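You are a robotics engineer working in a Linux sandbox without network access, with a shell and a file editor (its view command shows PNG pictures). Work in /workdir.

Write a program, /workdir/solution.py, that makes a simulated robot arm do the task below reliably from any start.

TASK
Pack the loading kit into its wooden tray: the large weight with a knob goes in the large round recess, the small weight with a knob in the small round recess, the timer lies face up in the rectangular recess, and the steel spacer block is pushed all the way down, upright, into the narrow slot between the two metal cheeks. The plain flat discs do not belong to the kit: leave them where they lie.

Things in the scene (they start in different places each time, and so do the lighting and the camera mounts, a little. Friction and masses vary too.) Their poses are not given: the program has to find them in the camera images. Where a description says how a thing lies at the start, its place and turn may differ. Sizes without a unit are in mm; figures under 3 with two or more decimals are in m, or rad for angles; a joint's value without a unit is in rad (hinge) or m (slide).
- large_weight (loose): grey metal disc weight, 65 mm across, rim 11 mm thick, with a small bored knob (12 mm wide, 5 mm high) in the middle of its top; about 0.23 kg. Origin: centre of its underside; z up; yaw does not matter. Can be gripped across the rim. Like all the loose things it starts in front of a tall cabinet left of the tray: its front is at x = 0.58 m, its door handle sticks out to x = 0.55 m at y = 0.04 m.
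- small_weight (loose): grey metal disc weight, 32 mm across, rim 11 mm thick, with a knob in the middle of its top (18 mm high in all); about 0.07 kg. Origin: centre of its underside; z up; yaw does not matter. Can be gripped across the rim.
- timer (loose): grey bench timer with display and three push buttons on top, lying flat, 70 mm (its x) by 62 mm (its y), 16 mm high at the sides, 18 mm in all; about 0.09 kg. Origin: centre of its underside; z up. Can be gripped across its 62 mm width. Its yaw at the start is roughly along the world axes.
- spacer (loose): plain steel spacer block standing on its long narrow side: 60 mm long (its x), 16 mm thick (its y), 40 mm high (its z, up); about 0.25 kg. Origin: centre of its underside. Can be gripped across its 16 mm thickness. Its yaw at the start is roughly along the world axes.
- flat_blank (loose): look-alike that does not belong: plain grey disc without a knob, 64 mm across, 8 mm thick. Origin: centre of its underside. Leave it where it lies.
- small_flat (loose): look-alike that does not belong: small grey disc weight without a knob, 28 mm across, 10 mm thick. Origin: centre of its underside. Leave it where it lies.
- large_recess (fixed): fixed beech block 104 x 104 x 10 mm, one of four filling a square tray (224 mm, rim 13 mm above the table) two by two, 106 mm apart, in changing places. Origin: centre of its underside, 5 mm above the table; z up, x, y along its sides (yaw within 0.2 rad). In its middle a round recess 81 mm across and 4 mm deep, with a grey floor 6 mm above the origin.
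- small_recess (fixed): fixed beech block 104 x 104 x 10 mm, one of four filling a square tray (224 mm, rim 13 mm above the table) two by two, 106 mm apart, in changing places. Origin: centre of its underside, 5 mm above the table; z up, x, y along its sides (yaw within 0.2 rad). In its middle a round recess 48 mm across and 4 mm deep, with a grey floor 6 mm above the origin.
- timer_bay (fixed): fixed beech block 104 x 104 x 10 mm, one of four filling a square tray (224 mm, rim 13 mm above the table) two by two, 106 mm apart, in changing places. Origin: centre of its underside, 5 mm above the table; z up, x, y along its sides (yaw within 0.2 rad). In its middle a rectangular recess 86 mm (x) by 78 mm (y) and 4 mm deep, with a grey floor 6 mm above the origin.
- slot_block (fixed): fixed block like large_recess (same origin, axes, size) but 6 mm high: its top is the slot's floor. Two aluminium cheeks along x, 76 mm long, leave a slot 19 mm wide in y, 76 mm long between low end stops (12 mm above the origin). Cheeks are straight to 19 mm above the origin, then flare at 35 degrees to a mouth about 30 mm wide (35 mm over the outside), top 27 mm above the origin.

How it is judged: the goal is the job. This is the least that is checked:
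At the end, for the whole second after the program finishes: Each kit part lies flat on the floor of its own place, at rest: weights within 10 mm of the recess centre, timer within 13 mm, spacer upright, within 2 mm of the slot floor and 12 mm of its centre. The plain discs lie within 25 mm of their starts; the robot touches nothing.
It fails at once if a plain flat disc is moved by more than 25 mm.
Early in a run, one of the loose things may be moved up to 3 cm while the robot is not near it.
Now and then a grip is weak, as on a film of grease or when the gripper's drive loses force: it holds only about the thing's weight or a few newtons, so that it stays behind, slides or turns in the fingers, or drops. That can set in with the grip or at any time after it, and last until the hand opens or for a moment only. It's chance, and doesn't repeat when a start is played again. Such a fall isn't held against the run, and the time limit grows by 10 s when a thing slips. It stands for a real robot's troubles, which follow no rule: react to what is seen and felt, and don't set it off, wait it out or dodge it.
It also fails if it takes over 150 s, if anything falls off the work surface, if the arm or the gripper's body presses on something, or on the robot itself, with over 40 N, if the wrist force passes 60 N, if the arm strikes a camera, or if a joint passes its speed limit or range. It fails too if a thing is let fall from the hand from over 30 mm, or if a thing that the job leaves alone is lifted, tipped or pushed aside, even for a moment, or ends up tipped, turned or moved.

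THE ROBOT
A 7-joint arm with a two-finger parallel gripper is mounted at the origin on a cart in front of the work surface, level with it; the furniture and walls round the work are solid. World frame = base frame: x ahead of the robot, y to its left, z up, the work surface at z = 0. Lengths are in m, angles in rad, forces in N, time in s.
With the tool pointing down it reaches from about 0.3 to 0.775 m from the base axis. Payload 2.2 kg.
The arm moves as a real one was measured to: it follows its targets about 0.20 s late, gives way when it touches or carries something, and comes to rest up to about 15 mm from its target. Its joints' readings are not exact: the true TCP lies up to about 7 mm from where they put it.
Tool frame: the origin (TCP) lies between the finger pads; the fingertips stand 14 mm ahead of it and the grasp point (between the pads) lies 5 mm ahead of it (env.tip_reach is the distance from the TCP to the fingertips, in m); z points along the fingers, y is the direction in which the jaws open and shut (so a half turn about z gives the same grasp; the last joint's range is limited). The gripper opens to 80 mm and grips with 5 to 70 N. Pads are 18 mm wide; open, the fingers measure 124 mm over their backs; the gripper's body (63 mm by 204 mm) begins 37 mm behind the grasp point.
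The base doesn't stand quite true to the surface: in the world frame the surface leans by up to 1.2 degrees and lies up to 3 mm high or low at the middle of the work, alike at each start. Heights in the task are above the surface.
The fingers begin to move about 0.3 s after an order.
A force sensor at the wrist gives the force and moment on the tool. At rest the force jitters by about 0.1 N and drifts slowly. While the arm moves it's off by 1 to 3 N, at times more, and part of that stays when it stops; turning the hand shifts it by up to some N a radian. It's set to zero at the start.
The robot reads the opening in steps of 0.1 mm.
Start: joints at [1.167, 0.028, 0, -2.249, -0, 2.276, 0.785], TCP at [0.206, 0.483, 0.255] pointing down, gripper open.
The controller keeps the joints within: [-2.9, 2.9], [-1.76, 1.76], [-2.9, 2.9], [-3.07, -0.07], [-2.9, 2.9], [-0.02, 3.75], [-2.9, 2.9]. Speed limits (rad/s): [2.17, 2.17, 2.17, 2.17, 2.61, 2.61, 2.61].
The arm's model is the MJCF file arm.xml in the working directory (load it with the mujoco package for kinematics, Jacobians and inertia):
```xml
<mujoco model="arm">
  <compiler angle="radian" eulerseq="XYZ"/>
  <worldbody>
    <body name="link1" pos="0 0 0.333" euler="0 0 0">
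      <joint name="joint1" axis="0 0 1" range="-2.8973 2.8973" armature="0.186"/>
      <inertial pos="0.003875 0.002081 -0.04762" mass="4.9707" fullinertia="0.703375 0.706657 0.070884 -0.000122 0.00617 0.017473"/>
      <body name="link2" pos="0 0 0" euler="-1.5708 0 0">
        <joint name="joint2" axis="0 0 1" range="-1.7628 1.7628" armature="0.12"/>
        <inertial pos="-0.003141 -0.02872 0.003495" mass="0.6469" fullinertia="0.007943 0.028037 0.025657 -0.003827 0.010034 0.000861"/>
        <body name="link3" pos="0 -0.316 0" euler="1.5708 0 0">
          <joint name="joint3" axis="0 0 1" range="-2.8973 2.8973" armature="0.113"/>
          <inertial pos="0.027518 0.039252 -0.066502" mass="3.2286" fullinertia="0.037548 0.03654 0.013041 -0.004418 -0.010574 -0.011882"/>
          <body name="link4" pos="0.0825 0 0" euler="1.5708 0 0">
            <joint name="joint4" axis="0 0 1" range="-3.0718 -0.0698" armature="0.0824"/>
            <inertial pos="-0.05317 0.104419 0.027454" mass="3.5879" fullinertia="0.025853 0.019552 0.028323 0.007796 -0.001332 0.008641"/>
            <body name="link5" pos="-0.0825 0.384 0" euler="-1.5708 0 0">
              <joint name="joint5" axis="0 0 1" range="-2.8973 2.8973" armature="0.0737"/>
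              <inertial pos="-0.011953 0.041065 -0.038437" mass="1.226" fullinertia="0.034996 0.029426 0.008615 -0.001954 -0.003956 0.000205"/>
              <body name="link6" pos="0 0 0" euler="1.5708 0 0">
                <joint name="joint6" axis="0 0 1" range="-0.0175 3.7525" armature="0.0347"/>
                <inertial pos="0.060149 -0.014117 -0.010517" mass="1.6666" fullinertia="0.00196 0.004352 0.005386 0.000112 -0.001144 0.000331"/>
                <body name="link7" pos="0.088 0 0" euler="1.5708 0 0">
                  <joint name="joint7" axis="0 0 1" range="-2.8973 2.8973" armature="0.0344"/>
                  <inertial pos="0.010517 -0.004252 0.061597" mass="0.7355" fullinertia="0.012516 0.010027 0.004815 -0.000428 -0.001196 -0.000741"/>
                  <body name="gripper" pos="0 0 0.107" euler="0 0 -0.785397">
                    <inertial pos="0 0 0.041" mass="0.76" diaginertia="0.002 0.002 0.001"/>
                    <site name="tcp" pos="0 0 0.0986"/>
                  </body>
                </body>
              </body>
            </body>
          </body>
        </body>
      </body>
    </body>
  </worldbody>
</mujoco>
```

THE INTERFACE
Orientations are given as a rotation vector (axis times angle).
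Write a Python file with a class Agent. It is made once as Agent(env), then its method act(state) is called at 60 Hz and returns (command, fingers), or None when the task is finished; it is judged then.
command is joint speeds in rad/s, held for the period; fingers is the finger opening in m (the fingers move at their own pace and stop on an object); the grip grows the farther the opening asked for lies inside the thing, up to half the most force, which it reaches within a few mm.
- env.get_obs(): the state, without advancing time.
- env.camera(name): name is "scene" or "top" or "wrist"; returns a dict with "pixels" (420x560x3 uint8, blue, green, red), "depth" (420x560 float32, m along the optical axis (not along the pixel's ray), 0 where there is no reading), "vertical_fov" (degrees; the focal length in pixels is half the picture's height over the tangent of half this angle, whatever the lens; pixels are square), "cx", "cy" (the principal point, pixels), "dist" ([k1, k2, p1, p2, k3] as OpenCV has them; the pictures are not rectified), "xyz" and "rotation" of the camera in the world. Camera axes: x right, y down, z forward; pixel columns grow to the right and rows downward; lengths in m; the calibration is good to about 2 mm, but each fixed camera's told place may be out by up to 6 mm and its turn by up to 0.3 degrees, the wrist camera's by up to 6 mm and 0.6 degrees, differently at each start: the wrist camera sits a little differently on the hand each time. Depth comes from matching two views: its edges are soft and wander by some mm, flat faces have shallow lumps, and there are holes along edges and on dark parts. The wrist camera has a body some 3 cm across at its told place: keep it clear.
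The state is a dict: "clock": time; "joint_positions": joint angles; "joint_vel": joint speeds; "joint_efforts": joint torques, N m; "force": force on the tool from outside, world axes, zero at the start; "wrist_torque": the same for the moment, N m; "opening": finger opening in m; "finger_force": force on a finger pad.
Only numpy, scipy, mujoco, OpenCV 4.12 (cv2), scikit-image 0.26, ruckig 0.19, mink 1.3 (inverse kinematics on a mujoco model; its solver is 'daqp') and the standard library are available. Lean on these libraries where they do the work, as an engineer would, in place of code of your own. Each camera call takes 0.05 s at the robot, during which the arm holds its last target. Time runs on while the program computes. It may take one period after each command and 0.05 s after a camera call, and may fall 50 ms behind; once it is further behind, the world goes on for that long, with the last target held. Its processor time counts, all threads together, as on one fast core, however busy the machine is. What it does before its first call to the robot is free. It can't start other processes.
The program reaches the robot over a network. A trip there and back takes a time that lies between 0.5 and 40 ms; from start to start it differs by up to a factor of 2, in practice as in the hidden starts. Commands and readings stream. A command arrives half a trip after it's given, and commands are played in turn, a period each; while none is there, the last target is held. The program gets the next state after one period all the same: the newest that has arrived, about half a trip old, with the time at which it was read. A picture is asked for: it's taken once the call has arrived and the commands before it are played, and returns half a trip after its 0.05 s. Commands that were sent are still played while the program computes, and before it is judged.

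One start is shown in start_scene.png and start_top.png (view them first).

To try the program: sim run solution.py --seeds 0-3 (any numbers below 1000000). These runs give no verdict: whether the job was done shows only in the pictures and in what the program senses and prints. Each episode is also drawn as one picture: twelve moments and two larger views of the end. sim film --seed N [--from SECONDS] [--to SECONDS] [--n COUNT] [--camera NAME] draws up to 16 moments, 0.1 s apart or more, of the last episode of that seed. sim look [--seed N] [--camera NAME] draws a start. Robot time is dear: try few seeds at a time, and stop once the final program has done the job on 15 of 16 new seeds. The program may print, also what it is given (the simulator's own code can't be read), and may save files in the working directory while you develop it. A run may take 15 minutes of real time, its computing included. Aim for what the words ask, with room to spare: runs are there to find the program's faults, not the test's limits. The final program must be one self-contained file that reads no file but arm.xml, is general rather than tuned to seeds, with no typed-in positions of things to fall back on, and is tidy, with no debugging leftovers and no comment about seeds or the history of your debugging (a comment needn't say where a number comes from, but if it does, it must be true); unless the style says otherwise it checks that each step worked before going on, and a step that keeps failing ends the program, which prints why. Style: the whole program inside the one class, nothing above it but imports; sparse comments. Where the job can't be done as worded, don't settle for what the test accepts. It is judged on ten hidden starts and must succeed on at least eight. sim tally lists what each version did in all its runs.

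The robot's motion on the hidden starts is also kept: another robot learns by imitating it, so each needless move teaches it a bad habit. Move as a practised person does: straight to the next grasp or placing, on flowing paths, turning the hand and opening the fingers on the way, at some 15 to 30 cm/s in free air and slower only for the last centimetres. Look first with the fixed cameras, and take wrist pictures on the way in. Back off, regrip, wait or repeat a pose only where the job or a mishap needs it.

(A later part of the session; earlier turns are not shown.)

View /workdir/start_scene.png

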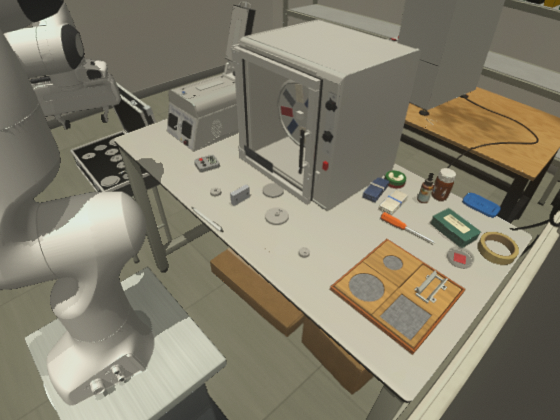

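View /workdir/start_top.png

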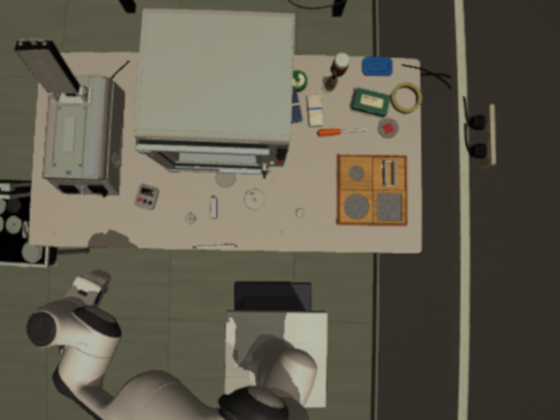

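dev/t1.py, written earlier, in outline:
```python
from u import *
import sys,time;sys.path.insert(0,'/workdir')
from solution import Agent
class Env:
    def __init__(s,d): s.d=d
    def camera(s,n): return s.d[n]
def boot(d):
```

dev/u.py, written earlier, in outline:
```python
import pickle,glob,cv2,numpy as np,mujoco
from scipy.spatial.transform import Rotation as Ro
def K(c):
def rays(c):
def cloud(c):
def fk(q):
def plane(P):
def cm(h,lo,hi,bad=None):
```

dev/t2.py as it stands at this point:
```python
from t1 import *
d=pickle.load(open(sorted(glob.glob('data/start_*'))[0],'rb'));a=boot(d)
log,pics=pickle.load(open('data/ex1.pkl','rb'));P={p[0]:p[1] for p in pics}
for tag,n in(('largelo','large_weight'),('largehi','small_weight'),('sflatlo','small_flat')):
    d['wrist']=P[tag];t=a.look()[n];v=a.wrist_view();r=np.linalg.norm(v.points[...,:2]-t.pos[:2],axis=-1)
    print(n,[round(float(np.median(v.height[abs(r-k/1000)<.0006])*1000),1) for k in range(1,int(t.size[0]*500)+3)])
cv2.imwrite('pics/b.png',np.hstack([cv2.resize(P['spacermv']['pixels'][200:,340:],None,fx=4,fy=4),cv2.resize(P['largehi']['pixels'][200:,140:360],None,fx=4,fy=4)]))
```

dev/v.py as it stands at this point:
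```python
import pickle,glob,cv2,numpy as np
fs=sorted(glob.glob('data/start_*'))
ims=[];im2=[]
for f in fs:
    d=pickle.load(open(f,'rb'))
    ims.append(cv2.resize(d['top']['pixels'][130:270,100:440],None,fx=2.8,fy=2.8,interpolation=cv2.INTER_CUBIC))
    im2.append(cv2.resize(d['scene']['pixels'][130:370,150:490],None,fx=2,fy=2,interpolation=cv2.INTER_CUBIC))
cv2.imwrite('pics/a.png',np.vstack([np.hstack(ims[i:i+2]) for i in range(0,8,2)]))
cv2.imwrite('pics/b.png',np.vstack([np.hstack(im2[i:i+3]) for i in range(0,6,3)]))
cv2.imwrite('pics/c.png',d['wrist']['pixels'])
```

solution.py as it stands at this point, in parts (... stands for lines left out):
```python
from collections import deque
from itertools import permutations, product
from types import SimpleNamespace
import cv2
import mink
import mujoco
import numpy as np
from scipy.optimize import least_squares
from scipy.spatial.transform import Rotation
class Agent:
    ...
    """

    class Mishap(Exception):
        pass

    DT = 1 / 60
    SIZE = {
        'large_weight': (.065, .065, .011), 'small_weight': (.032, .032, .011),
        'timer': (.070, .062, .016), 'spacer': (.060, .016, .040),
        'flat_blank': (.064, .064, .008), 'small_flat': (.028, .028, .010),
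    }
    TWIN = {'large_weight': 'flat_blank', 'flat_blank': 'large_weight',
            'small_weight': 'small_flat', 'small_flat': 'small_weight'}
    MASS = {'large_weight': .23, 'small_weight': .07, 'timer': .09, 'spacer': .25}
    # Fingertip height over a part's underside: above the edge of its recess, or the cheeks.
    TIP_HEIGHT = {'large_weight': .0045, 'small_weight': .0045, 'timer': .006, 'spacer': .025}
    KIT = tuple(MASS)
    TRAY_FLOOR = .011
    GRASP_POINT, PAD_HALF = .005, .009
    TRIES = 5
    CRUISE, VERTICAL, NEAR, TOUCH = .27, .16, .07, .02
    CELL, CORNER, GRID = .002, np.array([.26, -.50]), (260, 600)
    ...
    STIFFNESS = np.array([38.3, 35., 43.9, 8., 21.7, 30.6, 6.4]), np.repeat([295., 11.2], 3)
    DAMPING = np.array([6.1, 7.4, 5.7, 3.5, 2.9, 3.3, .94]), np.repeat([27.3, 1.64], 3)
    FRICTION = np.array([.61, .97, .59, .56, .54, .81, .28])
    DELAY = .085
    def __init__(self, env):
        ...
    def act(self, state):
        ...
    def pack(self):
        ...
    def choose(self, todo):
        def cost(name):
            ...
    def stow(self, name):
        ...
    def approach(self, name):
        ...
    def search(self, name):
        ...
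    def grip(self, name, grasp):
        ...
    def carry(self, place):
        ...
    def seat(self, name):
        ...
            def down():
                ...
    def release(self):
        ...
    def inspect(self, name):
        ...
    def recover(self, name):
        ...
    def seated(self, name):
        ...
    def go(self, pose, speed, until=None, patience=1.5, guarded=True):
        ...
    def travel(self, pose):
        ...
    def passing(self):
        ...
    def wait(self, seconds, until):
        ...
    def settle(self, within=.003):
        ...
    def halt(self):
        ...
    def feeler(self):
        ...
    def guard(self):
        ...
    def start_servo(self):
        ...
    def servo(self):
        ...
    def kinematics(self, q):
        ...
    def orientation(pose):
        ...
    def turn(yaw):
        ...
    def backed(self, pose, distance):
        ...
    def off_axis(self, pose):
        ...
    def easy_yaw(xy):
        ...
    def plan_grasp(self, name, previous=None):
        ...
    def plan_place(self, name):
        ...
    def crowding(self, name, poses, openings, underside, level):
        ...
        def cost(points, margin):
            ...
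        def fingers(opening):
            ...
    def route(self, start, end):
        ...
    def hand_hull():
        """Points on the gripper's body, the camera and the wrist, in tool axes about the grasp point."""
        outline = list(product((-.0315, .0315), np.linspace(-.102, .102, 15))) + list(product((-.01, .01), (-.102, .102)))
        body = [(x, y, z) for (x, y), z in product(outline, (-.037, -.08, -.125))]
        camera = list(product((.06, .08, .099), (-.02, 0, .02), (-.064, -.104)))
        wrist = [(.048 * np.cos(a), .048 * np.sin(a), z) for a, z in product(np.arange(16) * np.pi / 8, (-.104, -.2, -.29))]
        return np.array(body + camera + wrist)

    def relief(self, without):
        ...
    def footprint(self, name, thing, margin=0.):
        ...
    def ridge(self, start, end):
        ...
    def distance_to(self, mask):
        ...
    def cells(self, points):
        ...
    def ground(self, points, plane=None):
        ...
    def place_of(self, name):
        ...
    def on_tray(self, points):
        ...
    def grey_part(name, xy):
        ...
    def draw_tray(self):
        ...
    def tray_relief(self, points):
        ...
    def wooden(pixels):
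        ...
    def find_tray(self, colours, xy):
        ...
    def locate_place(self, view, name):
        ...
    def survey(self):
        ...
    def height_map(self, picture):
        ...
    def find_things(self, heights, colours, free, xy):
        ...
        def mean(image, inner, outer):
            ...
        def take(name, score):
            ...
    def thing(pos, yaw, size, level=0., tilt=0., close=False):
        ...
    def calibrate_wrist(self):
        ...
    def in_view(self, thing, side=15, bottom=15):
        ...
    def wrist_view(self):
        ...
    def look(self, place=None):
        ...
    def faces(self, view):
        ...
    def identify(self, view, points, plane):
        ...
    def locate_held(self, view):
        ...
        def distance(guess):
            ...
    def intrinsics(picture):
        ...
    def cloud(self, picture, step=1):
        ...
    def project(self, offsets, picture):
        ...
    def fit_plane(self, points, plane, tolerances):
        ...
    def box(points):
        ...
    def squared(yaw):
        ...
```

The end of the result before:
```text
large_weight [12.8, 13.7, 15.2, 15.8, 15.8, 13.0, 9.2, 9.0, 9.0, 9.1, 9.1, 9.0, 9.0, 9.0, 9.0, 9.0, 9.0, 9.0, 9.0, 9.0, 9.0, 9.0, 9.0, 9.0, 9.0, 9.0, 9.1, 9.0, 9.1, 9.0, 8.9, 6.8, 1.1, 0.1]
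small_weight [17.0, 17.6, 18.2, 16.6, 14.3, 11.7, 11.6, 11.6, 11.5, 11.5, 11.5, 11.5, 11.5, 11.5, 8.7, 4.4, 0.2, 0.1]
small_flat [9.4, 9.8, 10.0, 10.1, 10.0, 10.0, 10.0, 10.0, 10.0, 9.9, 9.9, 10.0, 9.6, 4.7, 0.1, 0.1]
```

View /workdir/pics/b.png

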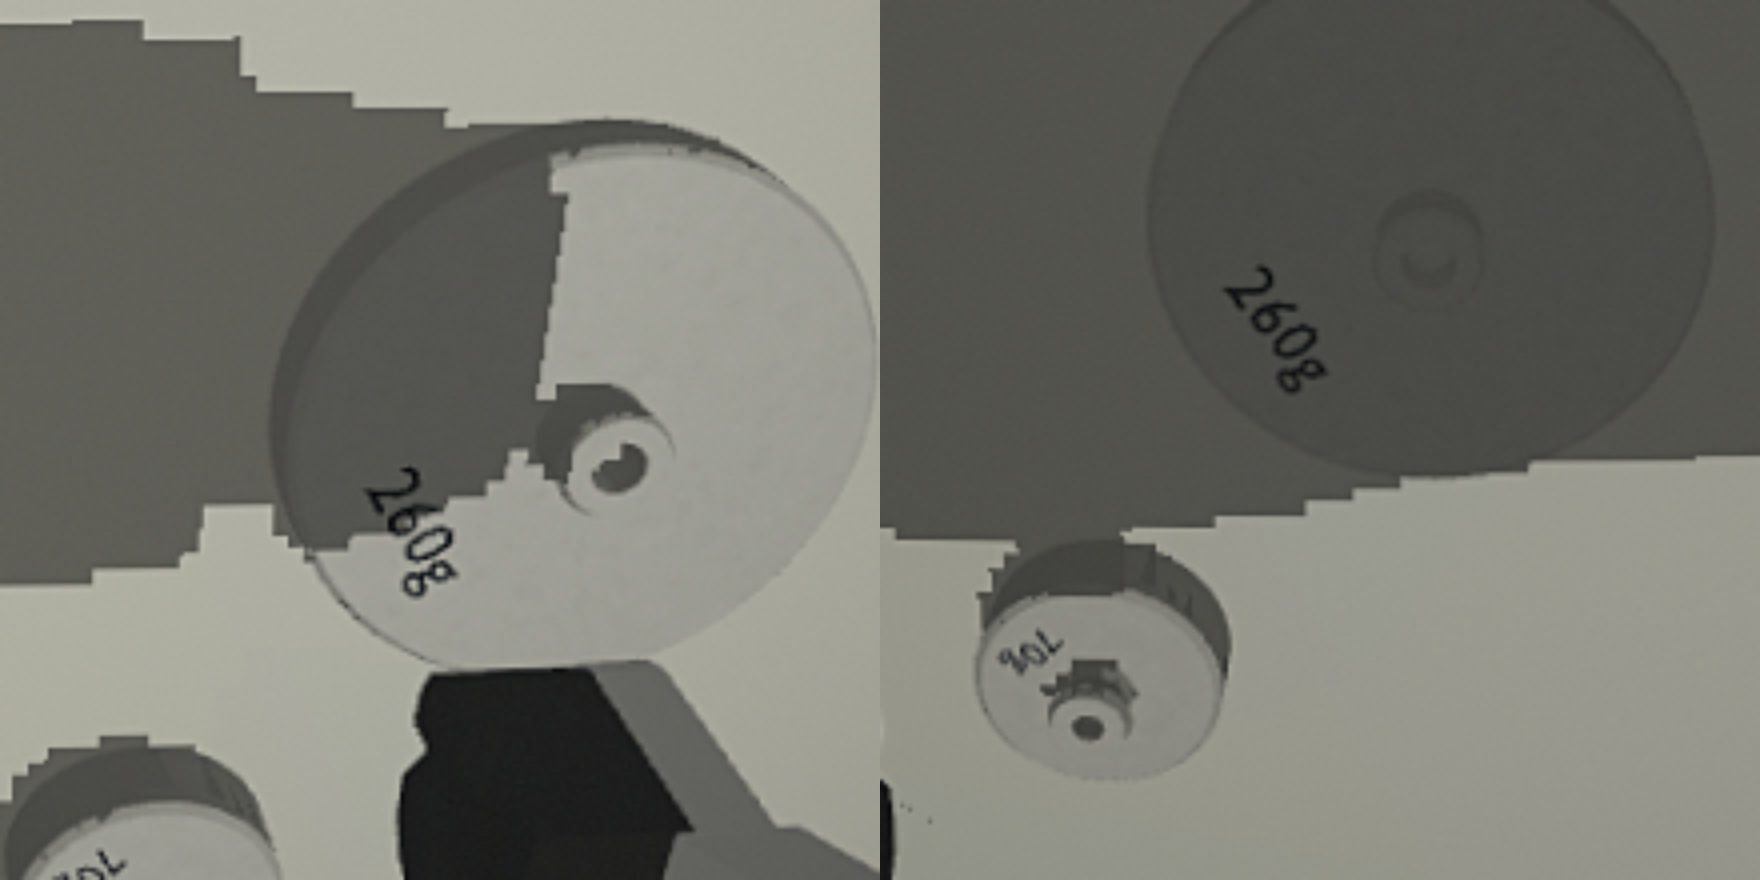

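```bash
cd /workdir; python3 - <<'E'
s=open('solution.py').read()
s=s.replace("""    SIZE = {
        'large_weight': (.065, .065, .011), 'small_weight': (.032, .032, .011),""","""    # Length, width and height of the top face as the wrist camera sees it.
    SIZE = {
        'large_weight': (.065, .065, .009), 'small_weight': (.032, .032, .0114),""")
s=s.replace("camera = list(product((.06, .08, .099), (-.02, 0, .02), (-.064, -.104)))",
"""camera = [(.079, 0, -.084) + .024 * np.array(way) / np.linalg.norm(way)
                  for way in product((-1, 0, 1), repeat=3) if any(way)]""")
open('solution.py','w').write(s)
E
cat > dev/t3.py <<'E'
from t1 import *
from types import SimpleNamespace as S
rng=np.random.default_rng(0);fs=sorted(glob.glob('data/start_*'));out=[]
def run(a,g):
    E=[];V=[]
    for _ in g:
        a.servo();a.state=dict(a.state,joint_positions=a.arm.q,clock=a.state['clock']+1/60);a.point,a.axes=a.kinematics(a.arm.q)
        r=a.window@a.trail;E.append([np.linalg.norm(r[:3]-a.point),Ro.from_matrix(a.orientation(r).T@a.axes).magnitude()]);V.append(abs(a.speed))
    return np.max(E,0),np.array(E[-1]),np.max(V,0)
for i in range(40):
    a=boot(pickle.load(open(fs[i%len(fs)],'rb')));a.things['small_flat'].confirmed=True
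    for n in rng.permutation(a.KIT):
        t=a.things[n];t.pos[:2]=rng.uniform([.41,-.09],[.555-t.size[0]/2,.44]);t.yaw=rng.uniform(-.55,.55)
        if i%2 and rng.random()<.6: t.pos[:2]=.555-t.size[0]/2-rng.uniform(0,.015),rng.uniform(-.05,.13)
        g,o,c=a.plan_grasp(n)
        def s1(g):
            yield from a.travel(a.backed(g,.08));yield from a.go(g,.12);yield from a.wait(.6,lambda:False)
        r1=run(a,s1(g));q1=a.arm.q
        a.held=S(name=n,size=t.size,offset=np.array([0,0,-.014]),lean=g[4]);p=a.plan_place(n);a.held=None
        def s2():
            yield from a.go(a.backed(g,.06),.16);yield from s1(p)
        r2=run(a,s2());q2=a.arm.q;run(a,a.go(a.backed(p,.09),.2))
        out.append(np.r_[r1[2],r2[2]])
        for w,r,q,pp in(('pick',r1,q1,g),('place',r2,q2,p)):
            if r[0][0]>.004 or r[0][1]>.05 or r[1][1]>.01: print(i,w,n,pp.round(2),*r[:2],r[2].round(1),q.round(2))
        if c>1: print(i,'crowd',n,g,c)
print(np.median(out,0))
E
OMP_NUM_THREADS=1 OPENBLAS_NUM_THREADS=1 python3 dev/t3.py
```

```text
1 crowd timer [0.518  0.0799 0.018  3.3489 0.4   ] 5.603758
1 crowd small_weight [0.4778 0.0744 0.0177 3.3316 0.    ] 4.379214
2 crowd small_weight [0.4837 0.0806 0.0206 3.6716 0.4   ] 5.595658
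3 pick small_weight [ 0.53 -0.01  0.02  3.5   0.5 ] [0.0048 0.0696] [0.     0.0001] [1.6 1.3 1.6 1.1 1.9 1.3 1.9] [-1.09  0.92  0.8  -2.2  -2.07  2.92 -1.29]
3 crowd small_weight [ 0.5271 -0.0085  0.02    3.5016  0.5   ] 1.0760801
3 crowd large_weight [0.5161 0.0616 0.022  3.6716 0.5   ] 13.068734
4 crowd small_weight [0.4783 0.3265 0.0149 2.3116 0.    ] 6.961003
4 crowd timer [0.4837 0.2832 0.0152 3.6169 0.    ] 11.14606
6 crowd large_weight [0.4677 0.4024 0.0176 3.6716 0.    ] 3.3116722
6 crowd small_weight [0.4655 0.422  0.0208 3.6716 0.5   ] 20.779013
7 crowd large_weight [0.5136 0.1027 0.0135 3.3316 0.1   ] 3.5674605
7 crowd timer [0.5077 0.0248 0.013  3.5925 0.1   ] 6.974816
8 crowd timer [0.474  0.0534 0.0231 3.3645 0.    ] 24.757732
10 crowd small_weight [0.5274 0.2075 0.0208 3.5016 0.5   ] 8.003764
11 crowd timer [0.4315 0.2162 0.0172 3.2541 0.    ] 24.498825
12 pick spacer [ 0.51 -0.02  0.03  2.67  0.5 ] [0.0059 0.1017] [0. 0.] [1.6 1.5 1.6 0.6 1.9 1.1 1.9] [ 0.61  0.62 -0.54 -2.54 -0.    3.5  -1.67]
12 crowd spacer [ 0.5081 -0.0189  0.034   2.6725  0.5   ] 5.7179747
13 pick spacer [0.52 0.09 0.04 3.37 0.5 ] [0.0047 0.0677] [0.     0.0001] [1.6 0.9 1.6 1.  1.9 1.3 1.9] [-0.73  0.72  0.72 -2.24 -2.17  2.87 -0.71]
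14 crowd large_weight [ 0.5087 -0.044   0.0176  1.4616  0.    ] 3.7203612
15 pick small_weight [0.53 0.05 0.02 3.16 0.5 ] [0.0039 0.0563] [0.     0.0001] [1.6 0.9 1.6 0.9 1.9 1.2 1.9] [-0.66  0.71  0.6  -2.19 -2.19  2.85 -0.5 ]
15 crowd large_weight [ 0.5058 -0.0164  0.0129  3.6716  0.    ] 1.3356752
17 pick small_weight [0.53 0.03 0.02 2.82 0.5 ] [0.0034 0.0624] [0. 0.] [1.6 0.6 1.3 0.7 1.9 0.9 1.9] [ 0.5   0.65 -0.32 -2.46  0.23  3.51 -1.99]
17 crowd small_weight [0.5277 0.0291 0.0196 2.8216 0.5   ] 12.348721
18 crowd timer [0.4334 0.0079 0.0186 3.5408 0.    ] 1.3356752
19 crowd timer [0.5114 0.021  0.019  2.6727 0.4   ] 17.854069
19 crowd spacer [ 0.5071 -0.0224  0.0387  2.7588  0.3   ] 2.9830222
20 crowd timer [0.4924 0.2202 0.0152 3.1158 0.    ] 1.3356752
21 pick large_weight [0.43 0.41 0.01 2.31 0.  ] [0.0095 0.1079] [0. 0.] [1.6 0.6 1.3 0.6 1.9 1.1 1.9] [ 0.78  0.67 -0.02 -2.    0.02  2.67 -0.78]
22 crowd timer [0.5104 0.3461 0.023  2.7886 0.    ] 6.3504
23 crowd spacer [0.5159 0.2105 0.0388 3.6733 0.5   ] 2.114947
25 crowd timer [0.5074 0.0376 0.0168 3.3299 0.1   ] 23.647358
27 crowd small_weight [0.5336 0.0538 0.02   3.5016 0.5   ] 4.3772697
28 crowd large_weight [0.5209 0.1369 0.0177 2.6516 0.5   ] 14.114035
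28 crowd timer [ 0.4388 -0.0836  0.0152  3.1229  0.    ] 36.810223
29 crowd small_weight [0.5083 0.2355 0.0145 3.1616 0.    ] 9.398604
31 crowd timer [ 0.4817 -0.0099  0.0124  2.9006  0.    ] 7.80005
31 crowd small_weight [0.5289 0.0523 0.0181 2.9916 0.5   ] 1.3437753
31 crowd large_weight [ 0.5207 -0.0362  0.0149  2.9916  0.5   ] 7.242831
32 crowd small_weight [0.4314 0.3378 0.0158 1.4616 0.    ] 3.3116722
33 crowd timer [ 0.4747 -0.0458  0.0162  3.2317  0.    ] 2.894859
34 crowd small_weight [0.4947 0.2743 0.0188 2.9916 0.    ] 6.3504
35 crowd small_weight [0.5253 0.0853 0.0186 2.9916 0.1   ] 7.5972447
35 pick spacer [0.51 0.09 0.04 2.62 0.5 ] [0.0042 0.0717] [0. 0.] [1.6 1.2 1.3 0.5 1.2 0.8 1.9] [ 1.01  0.67 -0.72 -2.48 -0.06  3.31 -1.31]
36 crowd spacer [0.5027 0.1491 0.0338 3.5561 0.4   ] 1.4824107
38 pick small_weight [ 0.42 -0.08  0.02  3.67  0.  ] [0.0044 0.0994] [0. 0.] [1.6 0.5 1.6 0.6 0.9 0.4 1.8] [-0.4   0.39  0.15 -2.59 -0.33  2.97 -2.82]
39 crowd small_weight [ 0.5315 -0.0142  0.0179  3.6716  0.4   ] 3.8978035
39 crowd large_weight [0.5096 0.034  0.0135 3.5016 0.1   ] 12.038491
[0.6171 0.5041 0.063  0.5994 0.0705 0.4086 0.6788 0.5932 0.4746 0.0077 0.6101 0.015  0.3654 0.5291]
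```

```bash
cd /workdir; cat > dev/tail.py <<'E'


import pickle, time
Base = Agent
class Agent(Base):
    def __init__(s, env):
        s.log=[]; s.pics=[]; s.ev=[]
        class W:
            tip_reach=env.tip_reach
            def camera(_, n):
                c=env.camera(n); s.pics.append((n,c,s.state,pickle.dumps((s.held,s.things,getattr(s,'tray',None))))); return c
        super().__init__(W())
        np.set_printoptions(precision=4,suppress=True,linewidth=200)
    def say(s,*a):
        s.ev.append(' '.join(map(str,(round(s.state['clock'],2),)+a)))
    def act(s, st):
        try: r=super().act(st)
        except Exception:
            import traceback; print(traceback.format_exc()); r=None
        if r is None:
            fn='/workdir/data/run_%d.pkl'%(time.time_ns()//1000%10**11); print(fn)
            pickle.dump((s.log,s.pics,s.ev),open(fn,'wb')); open(fn[:-3]+'txt','w').write('\n'.join(s.ev)+'\n')
            for n in s.KIT:
                t=s.things[n]; print('  ',n,((t.pos[:2]-s.place_of(n))*1000).round(1),round(t.level*1000,1),round(t.tilt,3),end=';')
        else: s.log.append((st,s.point,s.window@s.trail,s.arm.q,r[0],r[1],s.trim))
        return r
    def look(s,*a):
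        r=super().look(*a); s.say('look',a,s.point,[(n,t.pos,round(float(t.yaw),2),round(float(t.level),4),round(float(t.tilt),3)) for n,t in r.items()]); return r
    def locate_place(s,v,n):
        t=s.tray.copy(); r=super().locate_place(v,n); s.say('tray shift',s.tray-t); return r
    def locate_held(s,v):
        o,l=s.held.offset,s.held.lean; r=super().locate_held(v); s.say('held',o,l,'->',s.held.offset,s.held.lean,r); return r
    def grip(s,n,g):
        s.say('GRIP',n,g,s.fingers); yield from super().grip(n,g); s.say('gripped',s.point-g[:3],s.state['opening'],s.state['finger_force'])
    def release(s):
        s.say('release',s.point-s.plan_place(s.held.name)[:3],s.state['force']); yield from super().release()
    def recover(s,n):
        s.say('RECOVER',n,s.point,s.state['opening'],s.state['finger_force']); yield from super().recover(n)
E
cat > dev/r.sh <<'E'
cd /workdir; cat solution.py dev/tail.py $2 > dev/logged.py; sim run dev/logged.py --seeds $1
E
cat > dev/p.py <<'E'
from u import *
import sys
log,pics,ev=pickle.load(open(glob.glob(f'data/run_*{sys.argv[1]}.pkl')[0],'rb'))
if len(sys.argv)>2: log=[l for l in log if float(sys.argv[2])<l[0]['clock']<float(sys.argv[3])]
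g=lambda k:np.array([l[0][k] for l in log]);c=lambda i:np.array([l[i] for l in log])
t=g('clock');p=c(1);r=np.array([np.interp(t-.095,t,x) for x in c(2).T[:3]]).T
sp=np.linalg.norm(np.gradient(cv2.GaussianBlur(p,(1,3),0),axis=0),axis=1)/np.maximum(np.gradient(cv2.GaussianBlur(t,(1,3),0).ravel()),.005)
plot('pics/c.png',t,[('p-r',np.clip(p-r,-.008,.008)),('speed,z',np.c_[sp,p[:,2]]),('v',g('joint_vel')),('cmd',c(4)),('F',g('force')),('trim',c(6)),('open',np.c_[g('opening'),c(5)]),('ff',g('finger_force'))],H=170)
A=[]
for n,cc,st,_ in pics[3:]:
    if t[0]<=st['clock']<=t[-1]:
        im=cc['pixels'].copy();cv2.putText(im,'%.2f'%st['clock'],(5,25),0,.9,(0,0,255),2);A.append(im)
A+=[A[0]*0]*(-len(A)%5);cv2.imwrite('pics/a.png',cv2.resize(np.vstack([np.hstack(A[i:i+5]) for i in range(0,len(A),5)]),None,fx=.6,fy=.6,interpolation=cv2.INTER_AREA))
E
sh dev/r.sh 1; cat data/run_*.txt; python3 dev/p.py ''
```

```text
seed 1: ran (35.83 s, 0.25 s of it while the program computed)
  peaks (forces smoothed over 0.04 s; joint_speed as a share of its limit): {'wrist_N': 7.11, 'joint_speed': 0.66}
  printed:
    All four parts were seen lying in their places.
    /workdir/data/run_14185571453.pkl
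       large_weight [0.9 4. ] 11.0 0.001;   small_weight [ 0.1 -2.6] 11.0 0.028;   timer [ 3.  -2.1] 11.2 0.008;   spacer [ 0.4 -2.2] 11.1 0.005;
seed 1 drawn, picture: /workdir/pics/film_10_1.png
1 run
2.2 look () [0.4365 0.4448 0.1375] [('spacer', array([0.4589, 0.4354, 0.0084]), 0.04, 0.0001, 0.007), ('small_weight', array([0.4688, 0.3544, 0.0068]), 3.13, 0.0, 0.031)]
2.2 GRIP spacer [0.4589 0.4354 0.042  3.1824 0.    ] 0.038
3.93 gripped [-0.0009  0.0012 -0.0001] 0.01575 35.00613033771515
7.25 tray shift [ 0.0095 -0.0135  0.    ]
7.25 held [-0.0008  0.     -0.0335] 0.0 -> [ 0.0008  0.     -0.0334] 0.0 None
8.82 release [-0.002  -0.0001 -0.0003] [-3.6142  1.8222 11.1906]
9.68 tray shift [-0.0008 -0.0012  0.    ]
9.68 look ('spacer',) [ 0.6102 -0.2536  0.0855] [('spacer', array([ 0.6107, -0.2554,  0.0084]), 0.18, 0.0111, 0.005)]
11.57 look () [0.4997 0.0838 0.1055] [('timer', array([0.461 , 0.1704, 0.0033]), 0.18, 0.0002, 0.009), ('large_weight', array([0.5043, 0.0654, 0.0024]), 2.48, 0.0, 0.001)]
11.57 GRIP large_weight [0.5043 0.0654 0.0161 2.9916 0.1   ] 0.08
13.25 gripped [ 0.0009  0.     -0.001 ] 0.061950000000000005 20.799761703396484
14.73 tray shift [0.0001 0.0021 0.    ]
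14.73 held [ 0.0008  0.     -0.0127] 0.1 -> [ 0.0028  0.     -0.0122] 0.1 None
15.58 release [-0.0007  0.0045  0.0004] [-2.1412  1.1827  3.301 ]
16.43 tray shift [0. 0. 0.]
16.43 look ('large_weight',) [ 0.4848 -0.1603  0.0643] [('large_weight', array([ 0.4881, -0.1636,  0.0113]), 0.43, 0.011, 0.001)]
18.02 look () [0.4632 0.1606 0.1102] [('timer', array([0.4623, 0.1716, 0.0044]), 0.18, 0.0003, 0.01)]
18.02 GRIP timer [0.4623 0.1716 0.019  3.3215 0.    ] 0.08
19.59 gripped [ 0.0001  0.0009 -0.0002] 0.06174 34.97833728790283
21.91 tray shift [ 0.0001 -0.0005  0.    ]
21.91 held [ 0.0002  0.     -0.0144] 0.0 -> [ 0.002   0.     -0.0141] 0.0 None
23.07 release [ 0.0006 -0.0011  0.0004] [-0.8301  1.8105  3.5527]
23.93 tray shift [-0.001  -0.0002  0.    ]
23.93 look ('timer',) [ 0.5092 -0.2741  0.0659] [('timer', array([ 0.5091, -0.2741,  0.0092]), 0.16, 0.0112, 0.008)]
26.62 look () [0.4724 0.3451 0.1122] [('flat_blank', array([0.4413, 0.2721, 0.005 ]), 1.43, 0.0, 0.002), ('small_weight', array([0.4677, 0.3526, 0.0065]), 2.91, 0.0, 0.027)]
26.62 GRIP small_weight [0.4677 0.3526 0.0196 2.9916 0.    ] 0.054
28.23 gripped [ 0.0008  0.     -0.0005] 0.030345 35.042969933274435
30.93 tray shift [0.001  0.0002 0.    ]
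30.93 held [ 0.0008  0.     -0.0126] 0.0 -> [ 0.002   0.     -0.0122] 0.0 None
32.52 release [-0.0006 -0.001   0.    ] [-3.6407  1.5723 11.7749]
33.38 tray shift [-0.0006  0.0004  0.    ]
33.38 look ('small_weight',) [ 0.5932 -0.1512  0.0663] [('small_weight', array([ 0.5917, -0.1515,  0.01  ]), 2.34, 0.011, 0.028)]
```

View /workdir/pics/film_10_1.png

View /workdir/pics/c.png

View /workdir/pics/a.png

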